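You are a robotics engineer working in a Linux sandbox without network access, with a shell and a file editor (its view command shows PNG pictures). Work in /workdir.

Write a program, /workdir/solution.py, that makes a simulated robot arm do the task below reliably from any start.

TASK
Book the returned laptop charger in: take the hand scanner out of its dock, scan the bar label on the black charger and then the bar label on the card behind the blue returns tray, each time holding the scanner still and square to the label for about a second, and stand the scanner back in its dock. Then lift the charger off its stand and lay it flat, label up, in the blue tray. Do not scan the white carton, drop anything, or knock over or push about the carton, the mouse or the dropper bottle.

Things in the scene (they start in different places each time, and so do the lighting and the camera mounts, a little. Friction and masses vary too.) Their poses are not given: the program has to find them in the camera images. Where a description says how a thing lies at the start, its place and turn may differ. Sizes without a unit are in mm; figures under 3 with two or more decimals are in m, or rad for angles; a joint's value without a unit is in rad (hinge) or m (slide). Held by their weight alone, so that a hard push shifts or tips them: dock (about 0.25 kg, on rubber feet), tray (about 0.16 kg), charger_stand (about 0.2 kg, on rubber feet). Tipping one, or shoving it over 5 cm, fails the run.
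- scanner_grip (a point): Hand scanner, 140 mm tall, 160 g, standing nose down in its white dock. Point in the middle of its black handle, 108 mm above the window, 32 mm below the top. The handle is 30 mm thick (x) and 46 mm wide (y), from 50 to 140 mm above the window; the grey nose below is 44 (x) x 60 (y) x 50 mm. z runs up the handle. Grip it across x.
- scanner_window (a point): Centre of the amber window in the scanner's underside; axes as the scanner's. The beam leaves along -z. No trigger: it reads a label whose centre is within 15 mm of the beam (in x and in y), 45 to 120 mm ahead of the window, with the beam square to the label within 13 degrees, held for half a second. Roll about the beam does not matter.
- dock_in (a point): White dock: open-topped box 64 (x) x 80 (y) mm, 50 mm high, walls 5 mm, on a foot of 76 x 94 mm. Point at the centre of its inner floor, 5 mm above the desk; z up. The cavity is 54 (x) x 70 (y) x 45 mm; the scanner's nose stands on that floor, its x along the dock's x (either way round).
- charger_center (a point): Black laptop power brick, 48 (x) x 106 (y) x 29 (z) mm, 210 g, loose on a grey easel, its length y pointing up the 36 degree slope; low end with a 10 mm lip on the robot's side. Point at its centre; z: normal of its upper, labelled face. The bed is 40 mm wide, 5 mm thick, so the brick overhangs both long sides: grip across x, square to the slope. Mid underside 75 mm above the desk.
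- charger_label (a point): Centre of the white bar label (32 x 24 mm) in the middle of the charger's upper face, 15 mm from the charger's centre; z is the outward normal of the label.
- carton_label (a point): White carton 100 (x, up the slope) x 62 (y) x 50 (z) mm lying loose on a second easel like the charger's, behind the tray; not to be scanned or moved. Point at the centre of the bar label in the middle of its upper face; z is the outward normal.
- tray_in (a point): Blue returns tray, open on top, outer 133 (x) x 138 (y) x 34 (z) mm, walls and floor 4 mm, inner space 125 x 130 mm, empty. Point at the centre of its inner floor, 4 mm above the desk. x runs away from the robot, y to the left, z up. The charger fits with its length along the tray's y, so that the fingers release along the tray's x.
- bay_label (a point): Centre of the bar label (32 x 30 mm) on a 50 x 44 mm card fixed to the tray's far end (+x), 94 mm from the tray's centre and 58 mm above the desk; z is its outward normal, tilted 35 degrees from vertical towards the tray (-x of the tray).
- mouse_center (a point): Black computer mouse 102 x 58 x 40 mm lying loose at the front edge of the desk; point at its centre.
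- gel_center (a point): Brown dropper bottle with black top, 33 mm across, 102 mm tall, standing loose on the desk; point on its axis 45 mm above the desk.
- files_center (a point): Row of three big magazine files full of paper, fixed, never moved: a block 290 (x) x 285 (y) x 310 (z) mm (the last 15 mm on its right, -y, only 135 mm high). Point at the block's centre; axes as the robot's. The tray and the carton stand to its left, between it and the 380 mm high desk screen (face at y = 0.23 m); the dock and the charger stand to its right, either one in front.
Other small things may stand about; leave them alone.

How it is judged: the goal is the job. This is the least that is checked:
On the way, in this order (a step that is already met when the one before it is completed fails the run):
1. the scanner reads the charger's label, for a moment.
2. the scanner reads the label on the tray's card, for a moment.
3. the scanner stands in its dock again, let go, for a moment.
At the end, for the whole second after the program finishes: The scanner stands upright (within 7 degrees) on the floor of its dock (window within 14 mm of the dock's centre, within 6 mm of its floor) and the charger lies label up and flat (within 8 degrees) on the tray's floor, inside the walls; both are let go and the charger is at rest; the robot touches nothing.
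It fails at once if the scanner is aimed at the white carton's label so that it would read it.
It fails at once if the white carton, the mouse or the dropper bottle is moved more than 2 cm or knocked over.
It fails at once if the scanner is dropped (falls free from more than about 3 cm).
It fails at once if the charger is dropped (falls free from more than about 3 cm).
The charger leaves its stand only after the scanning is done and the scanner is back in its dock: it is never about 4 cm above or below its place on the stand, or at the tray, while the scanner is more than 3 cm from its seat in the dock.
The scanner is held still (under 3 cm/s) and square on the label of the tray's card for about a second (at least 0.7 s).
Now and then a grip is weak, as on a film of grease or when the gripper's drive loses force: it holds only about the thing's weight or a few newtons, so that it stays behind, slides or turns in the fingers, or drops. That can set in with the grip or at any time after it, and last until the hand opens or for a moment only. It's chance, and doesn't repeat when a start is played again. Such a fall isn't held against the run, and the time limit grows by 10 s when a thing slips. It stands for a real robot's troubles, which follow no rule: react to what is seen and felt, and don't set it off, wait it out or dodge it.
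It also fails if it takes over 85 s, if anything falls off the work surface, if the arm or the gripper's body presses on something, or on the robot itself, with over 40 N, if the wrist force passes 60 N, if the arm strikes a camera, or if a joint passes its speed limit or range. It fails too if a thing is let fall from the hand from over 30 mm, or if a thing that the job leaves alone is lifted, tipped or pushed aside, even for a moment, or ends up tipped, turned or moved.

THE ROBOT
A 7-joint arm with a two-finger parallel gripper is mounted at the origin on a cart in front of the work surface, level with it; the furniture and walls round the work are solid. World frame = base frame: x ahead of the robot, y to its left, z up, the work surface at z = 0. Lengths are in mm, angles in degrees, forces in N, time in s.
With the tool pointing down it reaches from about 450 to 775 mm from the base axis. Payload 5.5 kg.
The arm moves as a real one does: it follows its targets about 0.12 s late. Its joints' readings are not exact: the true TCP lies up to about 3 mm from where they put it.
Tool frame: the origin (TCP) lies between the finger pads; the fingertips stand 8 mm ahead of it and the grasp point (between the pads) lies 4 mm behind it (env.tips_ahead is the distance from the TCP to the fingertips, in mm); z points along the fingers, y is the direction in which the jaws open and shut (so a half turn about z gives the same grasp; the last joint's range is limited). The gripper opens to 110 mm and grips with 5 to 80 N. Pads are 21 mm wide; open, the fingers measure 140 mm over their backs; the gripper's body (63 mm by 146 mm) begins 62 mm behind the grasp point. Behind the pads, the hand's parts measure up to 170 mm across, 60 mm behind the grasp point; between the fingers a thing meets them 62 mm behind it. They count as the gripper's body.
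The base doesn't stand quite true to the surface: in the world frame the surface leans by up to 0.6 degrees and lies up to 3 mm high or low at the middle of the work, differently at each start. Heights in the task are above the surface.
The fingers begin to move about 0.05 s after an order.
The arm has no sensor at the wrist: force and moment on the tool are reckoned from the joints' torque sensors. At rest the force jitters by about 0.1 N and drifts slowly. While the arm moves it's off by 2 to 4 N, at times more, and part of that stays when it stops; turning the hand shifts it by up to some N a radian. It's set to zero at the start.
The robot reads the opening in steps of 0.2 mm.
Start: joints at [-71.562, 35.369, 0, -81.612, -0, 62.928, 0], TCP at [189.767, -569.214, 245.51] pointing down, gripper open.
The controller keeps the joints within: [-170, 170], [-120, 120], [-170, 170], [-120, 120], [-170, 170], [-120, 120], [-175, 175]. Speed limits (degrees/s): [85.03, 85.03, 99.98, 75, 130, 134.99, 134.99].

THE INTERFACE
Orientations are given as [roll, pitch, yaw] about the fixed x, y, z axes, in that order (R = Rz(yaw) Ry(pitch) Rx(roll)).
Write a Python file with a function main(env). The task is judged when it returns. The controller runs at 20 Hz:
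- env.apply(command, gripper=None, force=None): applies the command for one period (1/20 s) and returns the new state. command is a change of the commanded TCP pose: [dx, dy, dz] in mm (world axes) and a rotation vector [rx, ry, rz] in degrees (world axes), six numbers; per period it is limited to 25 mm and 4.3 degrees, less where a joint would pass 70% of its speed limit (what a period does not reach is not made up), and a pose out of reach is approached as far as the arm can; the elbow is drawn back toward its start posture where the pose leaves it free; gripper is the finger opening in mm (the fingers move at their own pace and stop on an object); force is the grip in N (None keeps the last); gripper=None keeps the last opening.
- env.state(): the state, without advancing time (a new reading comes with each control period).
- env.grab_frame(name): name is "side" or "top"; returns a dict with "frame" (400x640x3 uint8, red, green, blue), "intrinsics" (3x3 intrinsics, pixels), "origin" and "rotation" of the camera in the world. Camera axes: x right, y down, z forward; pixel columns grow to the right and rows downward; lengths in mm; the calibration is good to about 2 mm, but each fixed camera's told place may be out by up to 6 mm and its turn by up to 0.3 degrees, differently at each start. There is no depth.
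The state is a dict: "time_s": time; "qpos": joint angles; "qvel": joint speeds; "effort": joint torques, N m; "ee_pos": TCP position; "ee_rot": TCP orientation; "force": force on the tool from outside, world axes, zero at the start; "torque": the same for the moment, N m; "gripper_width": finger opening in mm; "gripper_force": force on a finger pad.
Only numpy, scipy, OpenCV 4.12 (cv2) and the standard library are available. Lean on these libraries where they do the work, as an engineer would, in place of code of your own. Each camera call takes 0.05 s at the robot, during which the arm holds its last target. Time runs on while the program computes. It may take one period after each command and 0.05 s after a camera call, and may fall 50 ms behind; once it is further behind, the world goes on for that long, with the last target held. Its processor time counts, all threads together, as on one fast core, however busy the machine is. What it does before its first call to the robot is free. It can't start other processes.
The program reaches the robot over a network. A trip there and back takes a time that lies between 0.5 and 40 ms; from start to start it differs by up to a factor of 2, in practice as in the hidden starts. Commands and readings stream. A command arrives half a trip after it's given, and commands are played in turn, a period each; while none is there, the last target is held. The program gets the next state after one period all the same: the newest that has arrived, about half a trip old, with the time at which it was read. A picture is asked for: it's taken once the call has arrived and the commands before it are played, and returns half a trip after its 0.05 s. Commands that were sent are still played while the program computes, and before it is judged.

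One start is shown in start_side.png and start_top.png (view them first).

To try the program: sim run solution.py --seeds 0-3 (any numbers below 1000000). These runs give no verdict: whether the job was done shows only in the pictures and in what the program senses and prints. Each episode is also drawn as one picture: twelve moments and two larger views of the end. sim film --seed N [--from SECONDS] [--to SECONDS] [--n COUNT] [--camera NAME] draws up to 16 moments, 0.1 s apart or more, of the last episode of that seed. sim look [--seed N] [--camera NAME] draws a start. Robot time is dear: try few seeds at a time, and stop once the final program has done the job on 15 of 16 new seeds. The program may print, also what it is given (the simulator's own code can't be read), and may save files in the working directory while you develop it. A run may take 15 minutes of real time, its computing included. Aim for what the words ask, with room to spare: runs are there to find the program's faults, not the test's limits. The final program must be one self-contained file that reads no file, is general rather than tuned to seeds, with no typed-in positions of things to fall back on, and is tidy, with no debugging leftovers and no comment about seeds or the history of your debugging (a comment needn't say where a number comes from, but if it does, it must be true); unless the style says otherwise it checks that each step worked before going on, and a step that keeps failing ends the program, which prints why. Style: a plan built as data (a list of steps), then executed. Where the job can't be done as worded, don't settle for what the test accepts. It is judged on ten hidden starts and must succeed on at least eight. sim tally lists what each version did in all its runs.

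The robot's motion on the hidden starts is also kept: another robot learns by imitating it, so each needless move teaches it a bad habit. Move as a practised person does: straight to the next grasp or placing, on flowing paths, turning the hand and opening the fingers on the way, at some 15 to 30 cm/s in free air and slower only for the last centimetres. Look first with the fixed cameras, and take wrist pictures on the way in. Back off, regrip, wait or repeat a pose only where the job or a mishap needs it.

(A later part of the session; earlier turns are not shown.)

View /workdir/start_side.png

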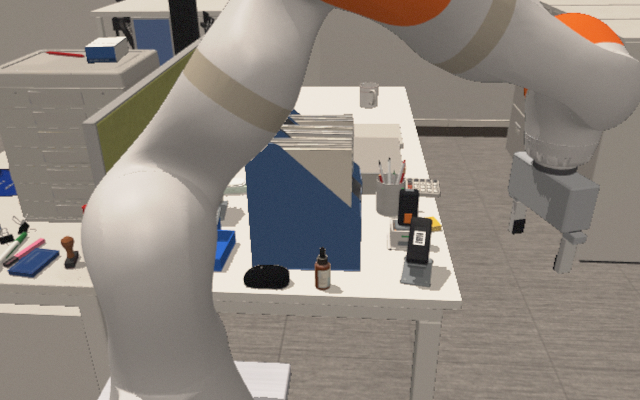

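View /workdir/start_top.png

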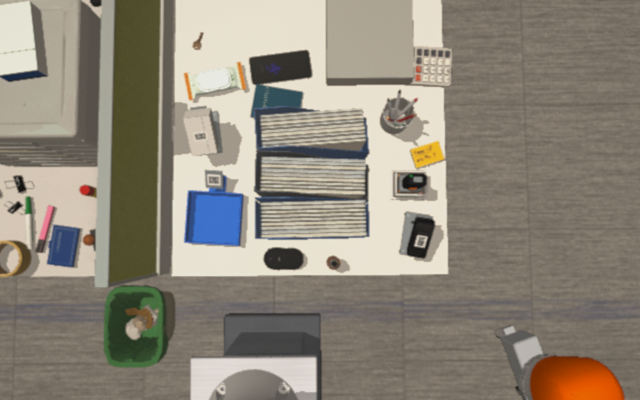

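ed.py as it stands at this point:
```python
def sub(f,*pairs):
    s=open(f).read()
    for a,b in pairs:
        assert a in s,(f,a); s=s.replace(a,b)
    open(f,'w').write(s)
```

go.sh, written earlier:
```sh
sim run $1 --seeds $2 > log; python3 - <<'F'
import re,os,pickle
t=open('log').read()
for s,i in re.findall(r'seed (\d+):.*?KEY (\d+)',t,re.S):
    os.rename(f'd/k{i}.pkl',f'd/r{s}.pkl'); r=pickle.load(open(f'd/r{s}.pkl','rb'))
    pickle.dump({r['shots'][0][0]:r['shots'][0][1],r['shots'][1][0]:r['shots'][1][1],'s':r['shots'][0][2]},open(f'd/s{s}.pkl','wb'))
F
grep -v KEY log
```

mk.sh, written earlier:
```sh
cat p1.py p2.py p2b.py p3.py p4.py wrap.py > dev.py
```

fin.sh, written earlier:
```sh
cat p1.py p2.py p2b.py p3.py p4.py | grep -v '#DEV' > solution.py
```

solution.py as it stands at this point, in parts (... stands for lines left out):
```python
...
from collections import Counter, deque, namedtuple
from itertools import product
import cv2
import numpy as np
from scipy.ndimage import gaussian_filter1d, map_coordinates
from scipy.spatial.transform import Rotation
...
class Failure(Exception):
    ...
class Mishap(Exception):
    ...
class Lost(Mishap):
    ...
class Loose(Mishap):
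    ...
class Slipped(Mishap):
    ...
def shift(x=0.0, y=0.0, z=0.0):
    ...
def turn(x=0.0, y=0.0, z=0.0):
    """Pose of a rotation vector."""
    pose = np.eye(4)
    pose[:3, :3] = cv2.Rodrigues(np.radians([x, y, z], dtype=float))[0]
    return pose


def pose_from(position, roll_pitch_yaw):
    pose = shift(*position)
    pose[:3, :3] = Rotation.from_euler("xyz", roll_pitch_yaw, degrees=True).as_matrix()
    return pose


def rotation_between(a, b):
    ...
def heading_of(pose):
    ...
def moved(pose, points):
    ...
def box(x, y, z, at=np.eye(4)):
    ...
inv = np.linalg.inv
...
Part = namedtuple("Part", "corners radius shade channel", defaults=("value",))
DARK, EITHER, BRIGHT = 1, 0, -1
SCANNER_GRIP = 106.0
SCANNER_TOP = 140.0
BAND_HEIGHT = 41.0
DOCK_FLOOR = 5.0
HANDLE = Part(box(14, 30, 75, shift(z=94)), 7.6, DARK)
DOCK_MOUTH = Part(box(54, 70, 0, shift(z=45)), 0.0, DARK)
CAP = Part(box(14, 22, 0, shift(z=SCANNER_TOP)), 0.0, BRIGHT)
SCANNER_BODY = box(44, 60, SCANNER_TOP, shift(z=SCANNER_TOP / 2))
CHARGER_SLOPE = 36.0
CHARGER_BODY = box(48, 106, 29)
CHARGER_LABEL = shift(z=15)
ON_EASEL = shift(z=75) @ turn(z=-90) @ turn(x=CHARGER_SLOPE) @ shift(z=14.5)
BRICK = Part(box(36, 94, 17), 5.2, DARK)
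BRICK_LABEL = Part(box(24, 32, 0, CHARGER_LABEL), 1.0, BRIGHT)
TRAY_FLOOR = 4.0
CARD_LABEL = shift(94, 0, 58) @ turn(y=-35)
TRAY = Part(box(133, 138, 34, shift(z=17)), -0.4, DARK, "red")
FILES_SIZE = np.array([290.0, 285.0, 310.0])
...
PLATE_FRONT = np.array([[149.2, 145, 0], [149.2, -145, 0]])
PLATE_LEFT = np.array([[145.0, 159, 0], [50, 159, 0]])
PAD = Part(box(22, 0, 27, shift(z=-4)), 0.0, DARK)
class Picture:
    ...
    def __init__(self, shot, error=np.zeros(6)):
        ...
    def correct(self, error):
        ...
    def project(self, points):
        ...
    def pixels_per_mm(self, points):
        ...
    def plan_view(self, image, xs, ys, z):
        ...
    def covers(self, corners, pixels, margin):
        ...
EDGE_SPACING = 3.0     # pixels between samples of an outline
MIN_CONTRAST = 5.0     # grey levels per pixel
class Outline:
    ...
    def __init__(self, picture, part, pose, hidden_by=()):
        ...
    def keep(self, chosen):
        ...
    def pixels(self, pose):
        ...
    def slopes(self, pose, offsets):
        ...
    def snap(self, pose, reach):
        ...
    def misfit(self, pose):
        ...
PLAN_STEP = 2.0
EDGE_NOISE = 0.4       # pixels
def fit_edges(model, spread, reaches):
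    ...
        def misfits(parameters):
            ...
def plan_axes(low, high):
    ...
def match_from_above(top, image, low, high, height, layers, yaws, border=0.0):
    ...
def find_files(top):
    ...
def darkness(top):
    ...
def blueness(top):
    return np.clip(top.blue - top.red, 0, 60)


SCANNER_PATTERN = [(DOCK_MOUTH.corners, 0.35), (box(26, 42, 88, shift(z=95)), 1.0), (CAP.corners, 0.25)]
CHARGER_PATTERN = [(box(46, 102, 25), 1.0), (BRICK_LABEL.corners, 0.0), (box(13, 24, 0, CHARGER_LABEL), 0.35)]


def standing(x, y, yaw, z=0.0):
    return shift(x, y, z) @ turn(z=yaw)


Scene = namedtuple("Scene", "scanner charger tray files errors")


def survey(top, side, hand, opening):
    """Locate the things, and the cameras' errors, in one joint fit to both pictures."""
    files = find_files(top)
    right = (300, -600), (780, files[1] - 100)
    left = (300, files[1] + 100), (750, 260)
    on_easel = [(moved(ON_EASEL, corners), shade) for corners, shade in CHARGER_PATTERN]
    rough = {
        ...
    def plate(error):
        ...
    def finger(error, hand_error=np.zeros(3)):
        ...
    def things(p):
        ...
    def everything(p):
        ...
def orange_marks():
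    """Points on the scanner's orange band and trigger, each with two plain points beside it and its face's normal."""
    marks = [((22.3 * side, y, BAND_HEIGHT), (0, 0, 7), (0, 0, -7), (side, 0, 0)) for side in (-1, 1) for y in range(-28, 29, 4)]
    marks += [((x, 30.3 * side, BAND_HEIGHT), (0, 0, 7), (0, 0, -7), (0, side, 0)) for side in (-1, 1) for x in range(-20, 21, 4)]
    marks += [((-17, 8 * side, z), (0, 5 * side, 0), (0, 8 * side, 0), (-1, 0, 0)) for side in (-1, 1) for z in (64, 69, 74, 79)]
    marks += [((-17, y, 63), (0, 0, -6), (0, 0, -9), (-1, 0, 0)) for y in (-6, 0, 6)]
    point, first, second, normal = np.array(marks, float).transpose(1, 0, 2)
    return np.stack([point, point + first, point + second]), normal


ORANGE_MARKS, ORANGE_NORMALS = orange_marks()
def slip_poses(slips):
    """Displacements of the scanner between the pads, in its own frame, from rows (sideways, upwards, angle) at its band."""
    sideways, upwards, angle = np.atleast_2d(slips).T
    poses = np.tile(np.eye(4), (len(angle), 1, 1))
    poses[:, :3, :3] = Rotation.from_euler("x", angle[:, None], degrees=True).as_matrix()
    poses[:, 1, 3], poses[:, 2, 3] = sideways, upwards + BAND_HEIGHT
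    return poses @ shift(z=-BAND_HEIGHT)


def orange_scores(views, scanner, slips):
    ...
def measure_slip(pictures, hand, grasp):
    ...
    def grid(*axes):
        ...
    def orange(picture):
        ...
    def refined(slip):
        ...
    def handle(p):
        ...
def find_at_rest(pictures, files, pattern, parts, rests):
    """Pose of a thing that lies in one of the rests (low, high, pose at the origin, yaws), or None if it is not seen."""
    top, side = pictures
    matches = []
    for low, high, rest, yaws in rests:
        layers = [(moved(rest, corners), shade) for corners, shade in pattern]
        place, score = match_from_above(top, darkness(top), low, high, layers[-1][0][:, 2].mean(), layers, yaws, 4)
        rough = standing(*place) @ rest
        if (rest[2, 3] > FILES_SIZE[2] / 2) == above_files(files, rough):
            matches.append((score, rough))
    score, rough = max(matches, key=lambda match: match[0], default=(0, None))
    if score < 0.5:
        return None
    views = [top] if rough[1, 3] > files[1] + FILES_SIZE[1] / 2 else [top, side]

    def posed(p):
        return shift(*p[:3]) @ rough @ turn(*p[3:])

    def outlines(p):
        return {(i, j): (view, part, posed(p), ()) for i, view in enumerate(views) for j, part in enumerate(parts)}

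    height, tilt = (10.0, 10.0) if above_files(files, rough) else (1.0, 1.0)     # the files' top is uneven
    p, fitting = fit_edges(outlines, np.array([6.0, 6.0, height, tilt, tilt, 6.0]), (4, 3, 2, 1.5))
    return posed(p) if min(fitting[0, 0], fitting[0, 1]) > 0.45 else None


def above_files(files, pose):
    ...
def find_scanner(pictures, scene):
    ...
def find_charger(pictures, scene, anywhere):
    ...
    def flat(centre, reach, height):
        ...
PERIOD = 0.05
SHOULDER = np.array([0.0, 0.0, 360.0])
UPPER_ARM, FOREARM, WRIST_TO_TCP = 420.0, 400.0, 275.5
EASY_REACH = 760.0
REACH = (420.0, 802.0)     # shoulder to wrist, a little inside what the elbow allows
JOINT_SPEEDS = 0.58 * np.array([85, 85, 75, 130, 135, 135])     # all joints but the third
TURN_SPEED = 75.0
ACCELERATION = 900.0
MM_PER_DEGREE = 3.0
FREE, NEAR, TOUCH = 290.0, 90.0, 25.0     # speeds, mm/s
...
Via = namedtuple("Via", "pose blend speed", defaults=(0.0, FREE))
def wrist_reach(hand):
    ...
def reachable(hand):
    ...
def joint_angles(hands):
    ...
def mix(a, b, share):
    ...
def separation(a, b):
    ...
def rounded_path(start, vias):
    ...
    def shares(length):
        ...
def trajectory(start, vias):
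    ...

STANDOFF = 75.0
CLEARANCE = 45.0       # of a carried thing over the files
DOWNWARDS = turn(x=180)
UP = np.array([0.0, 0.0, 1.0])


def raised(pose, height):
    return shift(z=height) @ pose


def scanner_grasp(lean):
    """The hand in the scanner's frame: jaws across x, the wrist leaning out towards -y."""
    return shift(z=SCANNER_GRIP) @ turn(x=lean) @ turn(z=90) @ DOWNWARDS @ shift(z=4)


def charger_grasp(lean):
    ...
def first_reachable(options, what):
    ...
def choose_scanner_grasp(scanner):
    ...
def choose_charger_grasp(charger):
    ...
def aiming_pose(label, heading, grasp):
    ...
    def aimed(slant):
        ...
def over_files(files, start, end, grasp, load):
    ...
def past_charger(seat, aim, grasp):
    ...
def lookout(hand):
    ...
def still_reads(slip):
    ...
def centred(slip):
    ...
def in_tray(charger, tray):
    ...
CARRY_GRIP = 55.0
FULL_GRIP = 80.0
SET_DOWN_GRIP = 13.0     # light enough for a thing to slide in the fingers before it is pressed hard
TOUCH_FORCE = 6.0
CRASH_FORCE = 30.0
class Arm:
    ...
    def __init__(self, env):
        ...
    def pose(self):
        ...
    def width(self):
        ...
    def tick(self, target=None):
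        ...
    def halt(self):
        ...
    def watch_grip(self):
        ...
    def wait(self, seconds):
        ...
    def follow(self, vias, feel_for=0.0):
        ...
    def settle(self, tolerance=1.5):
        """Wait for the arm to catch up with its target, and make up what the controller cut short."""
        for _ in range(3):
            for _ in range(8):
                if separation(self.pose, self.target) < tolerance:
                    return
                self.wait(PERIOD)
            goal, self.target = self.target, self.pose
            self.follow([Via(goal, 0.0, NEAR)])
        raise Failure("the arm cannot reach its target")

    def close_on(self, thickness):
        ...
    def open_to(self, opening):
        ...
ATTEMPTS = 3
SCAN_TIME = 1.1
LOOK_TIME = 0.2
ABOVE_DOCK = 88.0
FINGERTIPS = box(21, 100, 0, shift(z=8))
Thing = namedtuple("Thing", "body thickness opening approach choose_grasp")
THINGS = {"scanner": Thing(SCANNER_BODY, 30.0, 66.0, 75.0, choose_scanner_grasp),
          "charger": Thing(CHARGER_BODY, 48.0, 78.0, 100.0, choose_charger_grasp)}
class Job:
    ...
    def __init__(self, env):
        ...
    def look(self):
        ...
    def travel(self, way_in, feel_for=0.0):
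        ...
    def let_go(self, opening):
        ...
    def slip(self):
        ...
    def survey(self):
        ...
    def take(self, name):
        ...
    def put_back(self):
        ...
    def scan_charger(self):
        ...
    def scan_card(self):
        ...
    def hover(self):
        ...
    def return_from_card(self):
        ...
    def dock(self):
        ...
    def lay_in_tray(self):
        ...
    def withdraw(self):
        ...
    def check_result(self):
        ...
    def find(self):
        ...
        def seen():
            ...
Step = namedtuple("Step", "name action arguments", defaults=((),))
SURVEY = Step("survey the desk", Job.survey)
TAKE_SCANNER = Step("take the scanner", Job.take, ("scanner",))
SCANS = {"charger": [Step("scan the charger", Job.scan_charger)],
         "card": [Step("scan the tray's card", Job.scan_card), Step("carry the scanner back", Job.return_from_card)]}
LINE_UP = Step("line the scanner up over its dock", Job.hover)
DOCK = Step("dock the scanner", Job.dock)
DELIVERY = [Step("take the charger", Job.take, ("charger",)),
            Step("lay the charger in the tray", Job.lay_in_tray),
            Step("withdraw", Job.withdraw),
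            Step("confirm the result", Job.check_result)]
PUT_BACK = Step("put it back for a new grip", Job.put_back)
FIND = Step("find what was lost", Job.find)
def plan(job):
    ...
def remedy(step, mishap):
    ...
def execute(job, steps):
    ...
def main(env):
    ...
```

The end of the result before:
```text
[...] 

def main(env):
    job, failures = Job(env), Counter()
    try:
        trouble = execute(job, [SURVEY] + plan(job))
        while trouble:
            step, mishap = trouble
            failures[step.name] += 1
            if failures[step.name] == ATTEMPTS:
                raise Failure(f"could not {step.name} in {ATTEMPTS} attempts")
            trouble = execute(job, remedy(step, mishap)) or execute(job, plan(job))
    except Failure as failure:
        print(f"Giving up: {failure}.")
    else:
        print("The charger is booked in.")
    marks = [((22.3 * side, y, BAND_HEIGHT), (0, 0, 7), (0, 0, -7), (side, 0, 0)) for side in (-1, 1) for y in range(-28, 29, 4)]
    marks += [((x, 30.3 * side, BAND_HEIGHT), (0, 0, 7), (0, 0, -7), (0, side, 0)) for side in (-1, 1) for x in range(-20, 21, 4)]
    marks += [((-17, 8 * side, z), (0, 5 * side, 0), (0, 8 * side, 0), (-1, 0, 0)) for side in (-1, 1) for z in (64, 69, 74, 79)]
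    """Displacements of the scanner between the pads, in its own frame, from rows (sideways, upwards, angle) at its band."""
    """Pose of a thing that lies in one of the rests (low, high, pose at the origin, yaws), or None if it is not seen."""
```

```bash
cd /workdir; python3 - <<'E'
from ed import sub
sub('p2.py',('''def standing(x, y, yaw, z=0.0):
    return shift(x, y, z) @ turn(z=yaw)


''',''))
sub('p3.py',('''def raised(pose, height):
    return shift(z=height) @ pose


''',''))
sub('p1.py',('def pose_from(','''def standing(x, y, yaw, z=0.0):
    return shift(x, y, z) @ turn(z=yaw)


def raised(pose, height):
    return shift(z=height) @ pose


def pose_from('''))
s=open('p2b.py').read()
a=s.index('    marks = [('); b=s.index('    point, first')
s=s[:a]+'''    marks, up, down = [], (0, 0, 7), (0, 0, -7)
    for side in (-1, 1):
        marks += [((22.3 * side, y, BAND_HEIGHT), up, down, (side, 0, 0)) for y in range(-28, 29, 4)]
        marks += [((x, 30.3 * side, BAND_HEIGHT), up, down, (0, side, 0)) for x in range(-20, 21, 4)]
        marks += [((-17, 8 * side, z), (0, 5 * side, 0), (0, 8 * side, 0), (-1, 0, 0)) for z in (64, 69, 74, 79)]
    marks += [((-17, y, 63), (0, 0, -6), (0, 0, -9), (-1, 0, 0)) for y in (-6, 0, 6)]
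'''+s[b:]
open('p2b.py','w').write(s)
sub('p2b.py',("Displacements of the scanner between the pads, in its own frame, from rows (sideways, upwards, angle) at its band.","The scanner's displacements between the pads, from rows (sideways, upwards, angle) taken at its band."),
("Pose of a thing that lies in one of the rests (low, high, pose at the origin, yaws), or None if it is not seen.","Pose of a thing that lies in one of the rests (low, high, pose at the origin, yaws); None if not seen."))
sub('p4.py',('''        for _ in range(3):
            for _ in range(8):
                if separation(self.pose, self.target) < tolerance:''','''        for slack in (0.0, 1.5, 4.0):
            for _ in range(8):
                if separation(self.pose, self.target) < tolerance + slack:'''))
E
sed -i 's/PLAN_STEP/GRID_STEP/g; s/plan_axes/grid_axes/g; s/plan_view/level_view/g' p*.py
sh fin.sh; awk 'length>120' solution.py; sed -n 340,735p solution.py
```

```bash
cd /workdir; sim run solution.py --seeds 100-105
```

```text
    told_top = top.pose
    top_error, _ = fit_edges(plate, np.array(camera_spread), (6, 2))
    side_error, _ = fit_edges(finger, np.array(camera_spread), (5, 2))
    places = {}
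    for name, (place, _) in rough.items():
        ray = top.pose[:3, :3] @ told_top[:3, :3].T @ (np.array([*place[:2], 80]) - told_top[:3, 3])
        places[name] = np.array([*(top.pose[:3, 3] + ray * (80 - top.pose[2, 3]) / ray[2])[:2], place[2]])

    def things(p):
        scanner = standing(*(places["scanner"] + p[15:18]), DOCK_FLOOR + p[24])
        charger = standing(*(places["charger"] + p[18:21]), p[24] + p[25]) @ ON_EASEL
        return scanner, charger, standing(*(places["tray"] + p[21:24]))

    def everything(p):
        scanner, charger, tray = things(p)
        handle, brick = box(30, 46, 90, scanner @ shift(z=95)), box(48, 106, 29, charger)
        before_scanner, before_charger = ((), (handle,)) if scanner[0, 3] < charger[0, 3] else ((brick,), ())
        return {**plate(top_error + p[:6]), **finger(side_error + p[6:12], p[12:15]),
                "handle": (top, HANDLE, scanner, ()), "cap": (top, CAP, scanner, ()),
                "dock": (top, DOCK_MOUTH, scanner, (handle,)),
                "handle from the side": (side, HANDLE, scanner, before_scanner),
                "brick": (top, BRICK, charger, ()), "label": (top, BRICK_LABEL, charger, ()),
                "brick from the side": (side, BRICK, charger, before_charger),
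                "label from the side": (side, BRICK_LABEL, charger, before_charger),
                "tray": (top, TRAY, tray, ())}

    spread = np.array(camera_spread * 2 + [1.0] * 3 + [10.0] * 9 + [2.5, 1.0])
    p, fitting = fit_edges(everything, spread, (4, 2.5, 1.5, 1.5))
    for name in ("handle", "brick", "label", "tray"):
        if fitting[name] < 0.4:
            raise Failure(f"the outline of the {name} does not fit the top picture")
    return Scene(*things(p), files, {"top": top_error + p[:6], "side": side_error + p[6:12]})


def orange_marks():
    """Points on the scanner's orange band and trigger, each with two plain points beside it and its face's normal."""
    marks, up, down = [], (0, 0, 7), (0, 0, -7)
    for side in (-1, 1):
        marks += [((22.3 * side, y, BAND_HEIGHT), up, down, (side, 0, 0)) for y in range(-28, 29, 4)]
        marks += [((x, 30.3 * side, BAND_HEIGHT), up, down, (0, side, 0)) for x in range(-20, 21, 4)]
        marks += [((-17, 8 * side, z), (0, 5 * side, 0), (0, 8 * side, 0), (-1, 0, 0)) for z in (64, 69, 74, 79)]
    marks += [((-17, y, 63), (0, 0, -6), (0, 0, -9), (-1, 0, 0)) for y in (-6, 0, 6)]
    point, first, second, normal = np.array(marks, float).transpose(1, 0, 2)
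    return np.stack([point, point + first, point + second]), normal


ORANGE_MARKS, ORANGE_NORMALS = orange_marks()


def slip_poses(slips):
    """The scanner's displacements between the pads, from rows (sideways, upwards, angle) taken at its band."""
    sideways, upwards, angle = np.atleast_2d(slips).T
    poses = np.tile(np.eye(4), (len(angle), 1, 1))
    poses[:, :3, :3] = Rotation.from_euler("x", angle[:, None], degrees=True).as_matrix()
    poses[:, 1, 3], poses[:, 2, 3] = sideways, upwards + BAND_HEIGHT
    return poses @ shift(z=-BAND_HEIGHT)


def orange_scores(views, scanner, slips):
    """How many of the orange marks show in the views (picture, orangeness) for each slip from the scanner's pose."""
    total = np.zeros(len(slips))
    poses = scanner @ slip_poses(slips)
    for picture, orange in views:
        eye = moved(inv(scanner), picture.pose[:3, 3])
        marks = ORANGE_MARKS[:, ORANGE_NORMALS @ eye > 0.05 * np.linalg.norm(eye)].reshape(-1, 3)
        cameras = np.float32(picture.intrinsics @ inv(picture.pose)[:3] @ poses)
        u, v, depth = (cameras[:, row, :3] @ np.float32(marks.T) + cameras[:, row, 3:] for row in range(3))
        mark, first, second = np.split(cv2.remap(orange, u / depth, v / depth, cv2.INTER_LINEAR), 3, axis=1)
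        total += np.tanh(np.clip(mark - np.maximum(first, second), 0, None) / 0.12).sum(1)
    return total


def measure_slip(pictures, hand, grasp):
    """The held scanner's displacement between the pads, or None if it cannot be made out."""
    def grid(*axes):
        return np.stack(np.meshgrid(*axes), -1).reshape(-1, 3).astype(float)

    def orange(picture):
        red, green, blue = cv2.split(cv2.GaussianBlur(picture.colour, (3, 3), 0.6))
        return (2 * red - green - blue) / (red + green + blue + 60)

    def refined(slip):
        for step in (2.0, 0.8):
            slips = slip + step * grid(*[range(-2, 3)] * 3)
            scores = orange_scores(views, scanner, slips)
            slip = slips[np.argmax(scores)]
        return scores.max(), slip

    scanner, views = hand @ inv(grasp), [(picture, orange(picture)) for picture in pictures]
    side, up, angle = grid(range(-12, 13, 6), range(-42, 19, 3), range(-44, 45, 4)).T
    arm = SCANNER_GRIP - BAND_HEIGHT - np.minimum(up, 0) / 2
    slips = np.column_stack([side + arm * np.sin(np.radians(angle)), up + arm * (1 - np.cos(np.radians(angle))), angle])
    starts = [np.zeros(3), *slips[np.argsort(orange_scores(views, scanner, slips))[-3:]]]
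    score, slip = max(map(refined, starts), key=lambda found: found[0])
    if score < 13:
        return None
    gripper = [box(22, 16, 72, hand @ shift(y=y, z=-28)) for y in (-23, 23)] + [box(63, 146, 80, hand @ shift(z=-106))]

    def handle(p):
        return {i: (picture, HANDLE, scanner @ slip_poses(slip + p)[0], gripper) for i, picture in enumerate(pictures)}

    change, _ = fit_edges(handle, np.array([0.6, 0.4, 3.0]), (2, 1.5))
    return slip_poses(slip + change)[0]


def find_at_rest(pictures, files, pattern, parts, rests):
    """Pose of a thing that lies in one of the rests (low, high, pose at the origin, yaws); None if not seen."""
    top, side = pictures
    matches = []
    for low, high, rest, yaws in rests:
        layers = [(moved(rest, corners), shade) for corners, shade in pattern]
        place, score = match_from_above(top, darkness(top), low, high, layers[-1][0][:, 2].mean(), layers, yaws, 4)
        rough = standing(*place) @ rest
        if (rest[2, 3] > FILES_SIZE[2] / 2) == above_files(files, rough):
            matches.append((score, rough))
    score, rough = max(matches, key=lambda match: match[0], default=(0, None))
    if score < 0.5:
        return None
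    views = [top] if rough[1, 3] > files[1] + FILES_SIZE[1] / 2 else [top, side]

    def posed(p):
        return shift(*p[:3]) @ rough @ turn(*p[3:])

    def outlines(p):
        return {(i, j): (view, part, posed(p), ()) for i, view in enumerate(views) for j, part in enumerate(parts)}

    height, tilt = (10.0, 10.0) if above_files(files, rough) else (1.0, 1.0)     # the files' top is uneven
    p, fitting = fit_edges(outlines, np.array([6.0, 6.0, height, tilt, tilt, 6.0]), (4, 3, 2, 1.5))
    return posed(p) if min(fitting[0, 0], fitting[0, 1]) > 0.45 else None


def above_files(files, pose):
    return bool(np.all(np.abs(pose[:2, 3] - files) < FILES_SIZE[:2] / 2))


def find_scanner(pictures, scene):
    """The scanner standing in its dock."""
    seat = scene.scanner
    rest = (seat[:2, 3] - 85, seat[:2, 3] + 85, shift(z=seat[2, 3]), heading_of(seat) + np.arange(-10, 11, 5))
    return find_at_rest(pictures, scene.files, SCANNER_PATTERN, (HANDLE, CAP), [rest])


def find_charger(pictures, scene, anywhere):
    """The charger label up in the tray or, with anywhere, also on its stand, on the desk or on the files."""
    def flat(centre, reach, height):
        return centre - reach, centre + reach, shift(z=height + 14.5), range(-180, 0, 10)

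    stand = scene.charger[:2, 3]
    rests = [flat(scene.tray[:2, 3], 140, TRAY_FLOOR)]
    if anywhere:
        rests += [(stand - 100, stand + 100, ON_EASEL, heading_of(scene.charger) + 90 + np.arange(-10, 11, 5)),
                  flat(stand, 200, 0), flat(scene.files, 230, FILES_SIZE[2] - 5)]
    return find_at_rest(pictures, scene.files, CHARGER_PATTERN, (BRICK, BRICK_LABEL), rests)


# ---------------------------------------------------------------- moving

PERIOD = 0.05
SHOULDER = np.array([0.0, 0.0, 360.0])
UPPER_ARM, FOREARM, WRIST_TO_TCP = 420.0, 400.0, 275.5
EASY_REACH = 760.0
REACH = (420.0, 802.0)     # shoulder to wrist, a little inside what the elbow allows
JOINT_SPEEDS = 0.58 * np.array([85, 85, 75, 130, 135, 135])     # all joints but the third
TURN_SPEED = 75.0
ACCELERATION = 900.0
MM_PER_DEGREE = 3.0
FREE, NEAR, TOUCH = 290.0, 90.0, 25.0     # speeds, mm/s

# A pose on the hand's path, the length over which its corner is rounded, and the speed on the way to it.
Via = namedtuple("Via", "pose blend speed", defaults=(0.0, FREE))


def wrist_reach(hand):
    return np.linalg.norm(hand[..., :3, 3] - WRIST_TO_TCP * hand[..., :3, 2] - SHOULDER, axis=-1)


def reachable(hand):
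    return REACH[0] <= wrist_reach(hand) <= REACH[1]


def joint_angles(hands):
    """Angles of all joints but the third along a path, for the arm with its elbow up."""
    wrist = hands[:, :3, 3] - WRIST_TO_TCP * hands[:, :3, 2] - SHOULDER
    span = np.linalg.norm(wrist, axis=1)
    elbow = np.arccos(np.clip((span ** 2 - UPPER_ARM ** 2 - FOREARM ** 2) / (2 * UPPER_ARM * FOREARM), -1, 1))
    base = np.arctan2(wrist[:, 1], wrist[:, 0])
    shoulder = np.arccos(wrist[:, 2] / span) - np.arctan2(FOREARM * np.sin(elbow), UPPER_ARM + FOREARM * np.cos(elbow))
    forearm = Rotation.from_euler("ZY", np.column_stack([base, shoulder + elbow]))
    rest = (forearm.inv() * Rotation.from_matrix(hands[:, :3, :3])).as_euler("ZYZ")
    return np.degrees(np.unwrap(np.column_stack([base, shoulder, -elbow, rest]), axis=0))


def mix(a, b, share):
    """Poses a share of the way from a to b; each argument may be one value or an array of them."""
    share = np.atleast_1d(share)[:, None]
    a, b = (np.broadcast_to(pose, (len(share), 4, 4)) for pose in (a, b))
    start = Rotation.from_matrix(a[:, :3, :3])
    twist = (Rotation.from_matrix(b[:, :3, :3]) * start.inv()).as_rotvec()
    poses = a + share[..., None] * (b - a)
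    poses[:, :3, :3] = (Rotation.from_rotvec(share * twist) * start).as_matrix()
    return poses


def separation(a, b):
    return np.hypot(np.linalg.norm(b[:3, 3] - a[:3, 3]), MM_PER_DEGREE * np.linalg.norm(rotation_between(a, b)))


def rounded_path(start, vias):
    """Closely spaced poses from start through the vias, and the speed allowed at each."""
    corners = [start] + [via.pose for via in vias]
    poses, speeds = [start[None]], [[vias[0].speed]]

    def shares(length):
        return np.linspace(0, 1, int(length / 2) + 2)[1:]

    for i, via in enumerate(vias, 1):
        entry = leave = via.pose
        if via.blend and i < len(vias):
            before, after = poses[-1][-1], corners[i + 1]
            room = 0.98 if i + 1 == len(vias) or not vias[i].blend else 0.55
            entry = mix(via.pose, before, min(via.blend / max(separation(via.pose, before), 1e-3), 0.98))[0]
            leave = mix(via.pose, after, min(via.blend / max(separation(via.pose, after), 1e-3), room))[0]
        poses.append(mix(poses[-1][-1], entry, shares(separation(poses[-1][-1], entry))))
        speeds.append(np.full(len(poses[-1]), via.speed))
        if leave is not entry:
            share = shares(separation(entry, leave))
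            poses.append(mix(mix(entry, via.pose, share), mix(via.pose, leave, share), share))
            speeds.append(np.full(len(share), max(via.speed, vias[i].speed)))
    return np.concatenate(poses), np.concatenate(speeds)


def trajectory(start, vias):
    """One hand pose per control period, within the limits of speed and acceleration."""
    poses, allowed = rounded_path(start, vias)
    rotations = Rotation.from_matrix(poses[:, :3, :3])
    steps = np.diff(poses[:, :3, 3], axis=0)
    angles = np.degrees((rotations[1:] * rotations[:-1].inv()).magnitude())
    lengths = np.linalg.norm(steps, axis=1)
    spans = np.hypot(lengths, MM_PER_DEGREE * angles) + 1e-6
    least = np.max([lengths / allowed[1:], angles / TURN_SPEED, spans / (2 * FREE),
                    (np.abs(np.diff(joint_angles(poses), axis=0)) / JOINT_SPEEDS).max(1)], axis=0)
    bend = np.linalg.norm(np.diff(steps / spans[:, None], axis=0), axis=1) / (spans[1:] + spans[:-1]) * 2
    cap = spans / least
    speed = np.concatenate([[0], np.min([cap[1:], cap[:-1], np.sqrt(1.5 * ACCELERATION / (bend + 1e-9))], axis=0), [0]])
    for i, span in enumerate(spans):
        speed[i + 1] = min(speed[i + 1], np.sqrt(speed[i] ** 2 + 2 * ACCELERATION * span))
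    for i, span in reversed(list(enumerate(spans))):
        speed[i] = min(speed[i], np.sqrt(speed[i + 1] ** 2 + 2 * ACCELERATION * span))
    times = np.concatenate([[0], np.cumsum(2 * spans / np.maximum(speed[1:] + speed[:-1], TOUCH / 5))])
    place = np.interp(np.linspace(0, times[-1], int(times[-1] / PERIOD) + 2)[1:], times, np.arange(len(poses)))
    index = np.minimum(place.astype(int), len(poses) - 2)
    return mix(poses[index], poses[index + 1], place - index)


# ---------------------------------------------------------------- poses and routes

STANDOFF = 75.0
CLEARANCE = 45.0       # of a carried thing over the files
DOWNWARDS = turn(x=180)
UP = np.array([0.0, 0.0, 1.0])


def scanner_grasp(lean):
    """The hand in the scanner's frame: jaws across x, the wrist leaning out towards -y."""
    return shift(z=SCANNER_GRIP) @ turn(x=lean) @ turn(z=90) @ DOWNWARDS @ shift(z=4)


def charger_grasp(lean):
    """The hand in the charger's frame: jaws across x, square to the label but for a lean up the slope."""
    return shift(z=1) @ turn(x=-lean) @ turn(z=270) @ DOWNWARDS


def first_reachable(options, what):
    for option, hands in options:
        if all(map(reachable, hands)):
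            return option
    raise Failure(f"{what} is out of reach")


def choose_scanner_grasp(scanner):
    """Lean the hand as far as the reach allows: square to the card, an unleaned wrist is too near the shoulder."""
    grasps = map(scanner_grasp, range(26, -1, -2))
    return first_reachable(((g, (scanner @ g, raised(scanner @ g, 70))) for g in grasps), "the scanner")


def choose_charger_grasp(charger):
    grasps = map(charger_grasp, range(0, 21, 2))
    return first_reachable(((g, (charger @ g, raised(charger @ g, 50))) for g in grasps), "the charger")


def aiming_pose(label, heading, grasp):
    """Scanner pose with its beam on a label, rolled to a heading, and as square as the arm can hold it."""
    def aimed(slant):
        axis = np.cross(UP, label[:3, 2])
        tilt = np.degrees(np.arccos(label[2, 2])) - slant
        return shift(*label[:3, 3]) @ turn(*(tilt * axis / np.linalg.norm(axis))) @ turn(z=heading) @ shift(z=STANDOFF)

    return first_reachable(((pose, (pose @ grasp,)) for pose in map(aimed, range(10))), "a square view of the label")


def over_files(files, start, end, grasp, load):
    """Vias that carry a load (its corners) over the files, if they lie between two hand poses."""
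    vias = []
    same_side = (start[1, 3] - files[1]) * (end[1, 3] - files[1]) > 0
    if same_side and not above_files(files, start) and not above_files(files, end):
        return vias
    for near, share in ((start, 0.25), (end, 0.75)):
        if moved(near @ inv(grasp), load)[:, 2].min() > FILES_SIZE[2] + CLEARANCE:
            continue
        hand = mix(start, end, share)[0]
        offset = near[1, 3] - files[1]
        hand[1, 3] = files[1] + np.sign(offset) * min(abs(offset), FILES_SIZE[1] / 2 + 125)
        corners = moved(hand @ inv(grasp), load)
        hand[0, 3] += max(0.0, files[0] - FILES_SIZE[0] / 2 + 55 - corners[:, 0].mean())
        hand[2, 3] += FILES_SIZE[2] + CLEARANCE - corners[:, 2].min()
        while wrist_reach(hand) > EASY_REACH:
            hand[0, 3] -= 5
        vias.append(Via(hand, 140.0))
    return vias


def past_charger(seat, aim, grasp):
    """Via that takes the scanner from above its dock over the charger's high end, if that is in the way."""
    between = mix(seat, aim, 0.45)[0]
    between[2, 3] = aim[2, 3] + 55 * (seat[0, 3] > aim[0, 3])
    return Via(between @ grasp, 80.0)


def lookout(hand):
    """The hand upright and drawn back to the desk's front edge, where it hides nothing from the cameras."""
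    y = hand[1, 3]
    jaws = np.degrees(np.arctan2(hand[1, 1], hand[0, 1]))
    return standing(np.sqrt(max(365 ** 2 - y ** 2, 250 ** 2)), y, jaws + 90, max(hand[2, 3], 320)) @ DOWNWARDS


def still_reads(slip):
    """Whether a scanner aimed at a label is still well on it after this slip."""
    _, sideways, ahead = moved(inv(slip), [0, 0, -STANDOFF])
    return abs(sideways) < 8 and 55 < -ahead < 105 and slip[2, 2] > np.cos(np.radians(6))


def centred(slip):
    """Whether a scanner lined up over its dock would still go in cleanly after this slip."""
    return abs(slip[1, 3]) < 3.5 and slip[2, 2] > np.cos(np.radians(3))


def in_tray(charger, tray):
    corners = moved(inv(tray) @ charger, CHARGER_BODY)
    return np.all(np.abs(corners[:, :2]) < [66, 68]) and charger[2, 2] > np.cos(np.radians(6))


# ---------------------------------------------------------------- the arm

CARRY_GRIP = 55.0
FULL_GRIP = 80.0
SET_DOWN_GRIP = 13.0     # light enough for a thing to slide in the fingers before it is pressed hard
TOUCH_FORCE = 6.0
CRASH_FORCE = 30.0


class Arm:
    """Streams paths to the controller and watches the grip and the wrist force meanwhile."""

    def __init__(self, env):
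        self.env = env
        self.state = env.state()
        self.target = self.pose
        self.opening = None
        self.grip = self.grip_sent = self.firm_grip = CARRY_GRIP
        self.least_width = None     # while holding a thing: the opening below which it is gone
        self.lifting_from = None    # the pose of a new grip, until the hand has moved clear of it
        self.forces = deque([self.state["force"]], maxlen=10)

    @property
    def pose(self):
        return pose_from(self.state["ee_pos"], self.state["ee_rot"])

    @property
    def width(self):
        return self.state["gripper_width"]

    def tick(self, target=None):
        """One control period; returns the force that has newly come on the hand."""
        target = self.target if target is None else target
        command = [*(target[:3, 3] - self.target[:3, 3]), *rotation_between(self.target, target)]
        self.grip_sent = max(self.grip, 0.75 * self.grip_sent)     # eased off, never dropped at once
        self.state = self.env.apply(command, self.opening, self.grip_sent)
        self.target = target
        push = self.state["force"] - np.median(self.forces, axis=0)
        self.forces.append(self.state["force"])
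        return push

    def halt(self):
        """Stop where the hand is, rather than where it was headed."""
        self.lifting_from = None
        self.tick(mix(self.target, self.pose, 0.7)[0])
```

```text
seed 100: ran (27.96 s, 0.12 s of it while the program computed)
  peaks (forces smoothed over 0.04 s; joint_speed as a share of its limit): {'wrist_N': 24.14, 'joint_speed': 0.58}
  printed:
    The charger is booked in.
seed 101: ran (30.17 s, 0.15 s of it while the program computed)
  peaks (forces smoothed over 0.04 s; joint_speed as a share of its limit): {'wrist_N': 26.39, 'joint_speed': 0.57}
  printed:
    Could not dock the scanner: the dock's floor was not felt.
    The charger is booked in.
seed 102: ran (27.32 s, 0.16 s of it while the program computed)
  peaks (forces smoothed over 0.04 s; joint_speed as a share of its limit): {'wrist_N': 21.29, 'joint_speed': 0.57}
  printed:
    The charger is booked in.
seed 103: ran (25.68 s, 0.14 s of it while the program computed)
  peaks (forces smoothed over 0.04 s; joint_speed as a share of its limit): {'wrist_N': 27.09, 'joint_speed': 0.49}
  printed:
    The charger is booked in.
seed 104: ran (28.25 s, 0.13 s of it while the program computed)
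  peaks (forces smoothed over 0.04 s; joint_speed as a share of its limit): {'wrist_N': 22.67, 'joint_speed': 0.58}
  printed:
    Could not dock the scanner: the dock's floor was not felt.
    The charger is booked in.
seed 105: ran (28.17 s, 0.13 s of it while the program computed)
  peaks (forces smoothed over 0.04 s; joint_speed as a share of its limit): {'wrist_N': 21.61, 'joint_speed': 0.58}
  printed:
    The charger is booked in.
seed 100 drawn, picture: /workdir/pics/film_37_100.png
seed 101 drawn, picture: /workdir/pics/film_37_101.png
seed 102 drawn, picture: /workdir/pics/film_37_102.png
seed 103 drawn, picture: /workdir/pics/film_37_103.png
seed 104 drawn, picture: /workdir/pics/film_37_104.png
seed 105 drawn, picture: /workdir/pics/film_37_105.png
6 run
```

```bash
cd /workdir; sim tally | tail -3; sim film --seed 104 --from 14.4 --to 17.6 --n 16 --camera side; sh mk.sh; cp pics/film_37_101.png s.png; sh go.sh dev.py 101,104 2>&1 | head -60
```

View /workdir/s.png

```text
version 10, f1.py: 1 runs, on seeds 12; peak wrist force 23 N, highest fall 35 mm, largest shift of a thing to be left alone 0 mm
version 11, f1.py: 1 runs, on seeds 13; peak wrist force 23 N, highest fall 179 mm, largest shift of a thing to be left alone 0 mm
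version 12, solution.py as it stands: 6 runs, on seeds 100-105; peak wrist force 27 N, highest fall 0 mm, largest shift of a thing to be left alone 0 mm
picture: /workdir/pics/part_2_104.png
seed 101: ran (29.65 s, 0.21 s of it while the program computed)
  peaks (forces smoothed over 0.04 s; joint_speed as a share of its limit): {'wrist_N': 26.3, 'joint_speed': 0.57}
  printed:
    0.0 survey the desk
    0.0 take the scanner
    2.9 scan the charger
       slip 37.2 [-0.8  2.  -2.8] [-0.3  1.5 -1.2]
    6.4 scan the tray's card
    11.1 carry the scanner back
       slip 35.9 [-0.8  0.   0.4] [-0.4 -0.2 -0.1]
    14.9 dock the scanner
       dock touch -0.4
    16.7 take the charger
    21.0 lay the charger in the tray
       tray touch -3.1
    26.6 withdraw
    28.2 confirm the result
       again [0.85]
       again [474.2 102.4  18.4] [-0.3 -0.3 -0.1 -0.2  0.4 -3.8] [1. 1.]
       again [0.84]
       again [ 582.4 -399.1    4.8] [ 2.  -0.8  0.5 -0.  -0.4 -2.1] [0.92 1.   1.   0.71]
    The charger is booked in.
seed 104: ran (27.78 s, 0.23 s of it while the program computed)
  peaks (forces smoothed over 0.04 s; joint_speed as a share of its limit): {'wrist_N': 23.32, 'joint_speed': 0.58}
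  printed:
    0.0 survey the desk
    0.0 take the scanner
    2.8 scan the charger
       slip 29.3 [2. 0. 2.] [ 1.6 -0.2  0.9]
    5.9 scan the tray's card
    10.7 carry the scanner back
       slip 30.7 [ 0.7  0.2 -2.8] [0.7 0.1 0. ]
    14.5 dock the scanner
       dock touch -0.7
    16.2 take the charger
    19.9 lay the charger in the tray
       tray touch -1.9
    24.8 withdraw
    26.3 confirm the result
       again [0.84]
       again [462.4  93.3  18.6] [ 0.7  0.5  0.1 -0.3 -1.4  3.7] [1. 1.]
       again [0.84]
       again [ 592.1 -402.7    2.5] [ 4.6 -2.8  0.9 -0.2 -1.7 -3.7] [0.92 1.   0.96 0.5 ]
    The charger is booked in.
seed 101 drawn, picture: /workdir/pics/film_39_101.png
seed 104 drawn, picture: /workdir/pics/film_39_104.png
2 run
```

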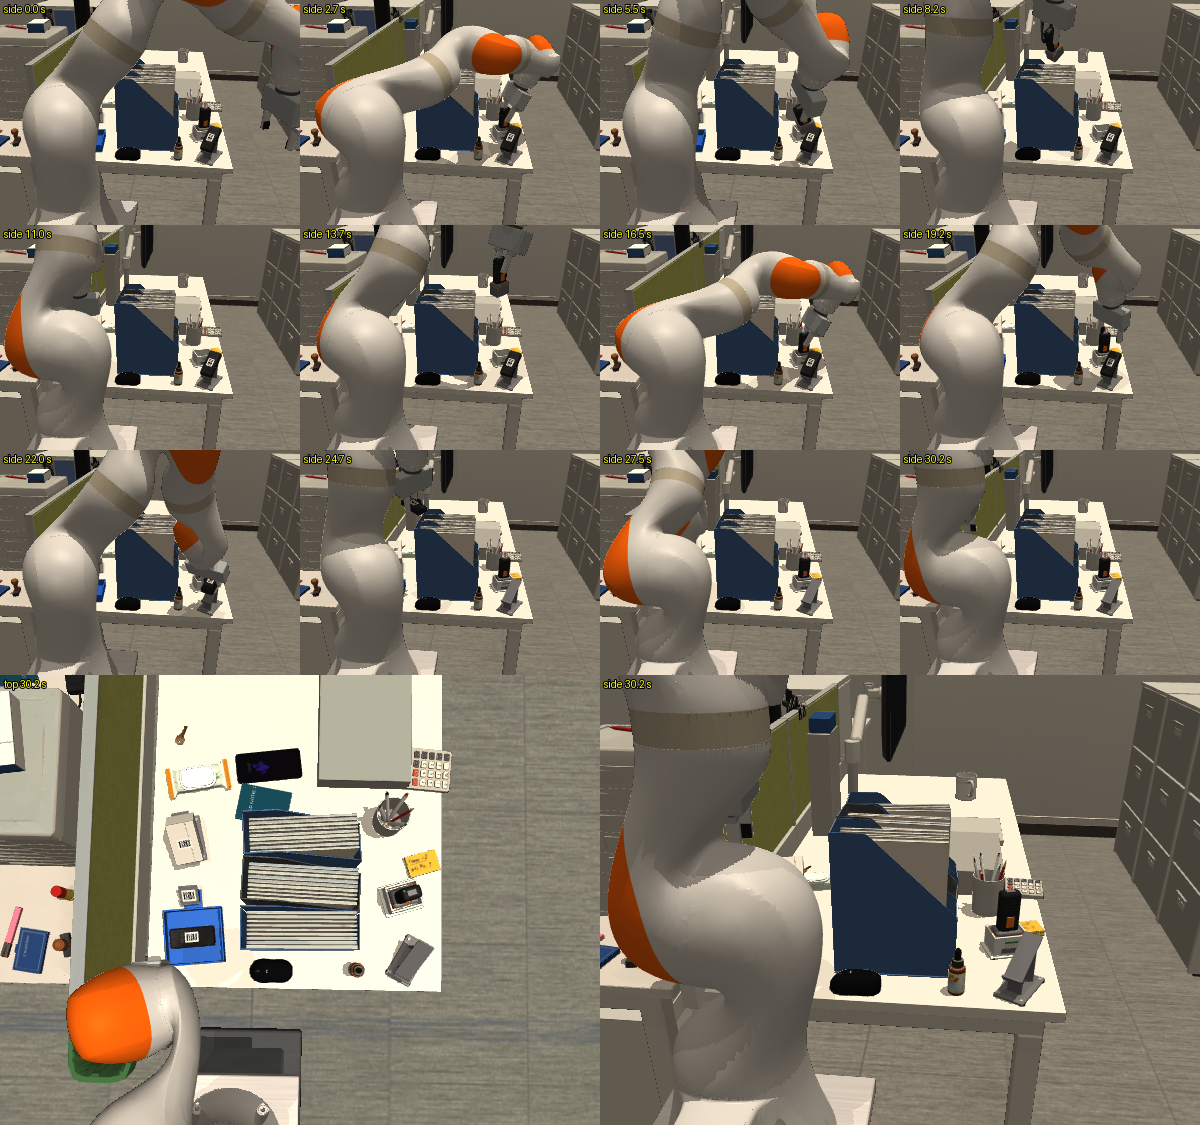

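```bash
cd /workdir; python3 - <<'E'
from ed import sub
sub('p2.py',("    def things(p):\n","""    # Parameters p: errors of the top camera (0:6), the side camera (6:12) and the hand (12:15); x, y and yaw of the
    # scanner (15:18), the charger (18:21) and the tray (21:24); heights of the desk (24) and the charger on it (25).
    def things(p):
"""),("    places = {}\n","    places = {}     # the rough places, as the corrected top camera sees them\n"),("    told_top = top.pose\n","    told_top = top.pose\n"))
sub('p3.py',("Via that takes the scanner from above its dock over the charger's high end, if that is in the way.","Via between the dock and the charger's label, higher when the charger's high end lies between them."))
E
sh fin.sh; sim run solution.py --seeds 106-113
```

```text
seed 106: stopped at 17.22 s: the force at the wrist passed 60 N (17.22 s, 0.11 s of it while the program computed)
  peaks (forces smoothed over 0.04 s; joint_speed as a share of its limit): {'wrist_N': 68.4, 'joint_speed': 0.56}
seed 107: ran (28.42 s, 0.15 s of it while the program computed)
  peaks (forces smoothed over 0.04 s; joint_speed as a share of its limit): {'wrist_N': 22.11, 'joint_speed': 0.58}
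  printed:
    The charger is booked in.
seed 108: ran (40.08 s, 0.11 s of it while the program computed)
  peaks (forces smoothed over 0.04 s; joint_speed as a share of its limit): {'wrist_N': 23.2, 'joint_speed': 0.58}
  printed:
    Could not carry the scanner back: the scanner has slipped, so it may have missed the card.
    Could not dock the scanner: the dock's floor was not felt.
    The charger is booked in.
seed 109: ran (29.06 s, 0.15 s of it while the program computed)
  peaks (forces smoothed over 0.04 s; joint_speed as a share of its limit): {'wrist_N': 20.79, 'joint_speed': 0.57}
  printed:
    Could not dock the scanner: the dock's floor was not felt.
    Could not lay the charger in the tray: the force on the pads has dropped.
    The charger is booked in.
seed 110: ran (28.67 s, 0.14 s of it while the program computed)
  peaks (forces smoothed over 0.04 s; joint_speed as a share of its limit): {'wrist_N': 25.65, 'joint_speed': 0.58}
  printed:
    Could not lay the charger in the tray: the force on the pads has dropped.
    The charger is booked in.
seed 111: ran (29.79 s, 0.12 s of it while the program computed)
  peaks (forces smoothed over 0.04 s; joint_speed as a share of its limit): {'wrist_N': 27.71, 'joint_speed': 0.57}
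  printed:
    Could not lay the charger in the tray: the force on the pads has dropped.
    The charger is booked in.
seed 112: ran (27.92 s, 0.15 s of it while the program computed)
  peaks (forces smoothed over 0.04 s; joint_speed as a share of its limit): {'wrist_N': 26.19, 'joint_speed': 0.57}
  printed:
    The charger is booked in.
seed 113: ran (27.44 s, 0.13 s of it while the program computed)
  peaks (forces smoothed over 0.04 s; joint_speed as a share of its limit): {'wrist_N': 23.75, 'joint_speed': 0.53}
  printed:
    The charger is booked in.
seed 106 drawn, picture: /workdir/pics/film_47_106.png
seed 107 drawn, picture: /workdir/pics/film_47_107.png
seed 108 drawn, picture: /workdir/pics/film_47_108.png
seed 109 drawn, picture: /workdir/pics/film_47_109.png
seed 110 drawn, picture: /workdir/pics/film_47_110.png
seed 111 drawn, picture: /workdir/pics/film_47_111.png
seed 112 drawn, picture: /workdir/pics/film_47_112.png
seed 113 drawn, picture: /workdir/pics/film_47_113.png
8 run
```

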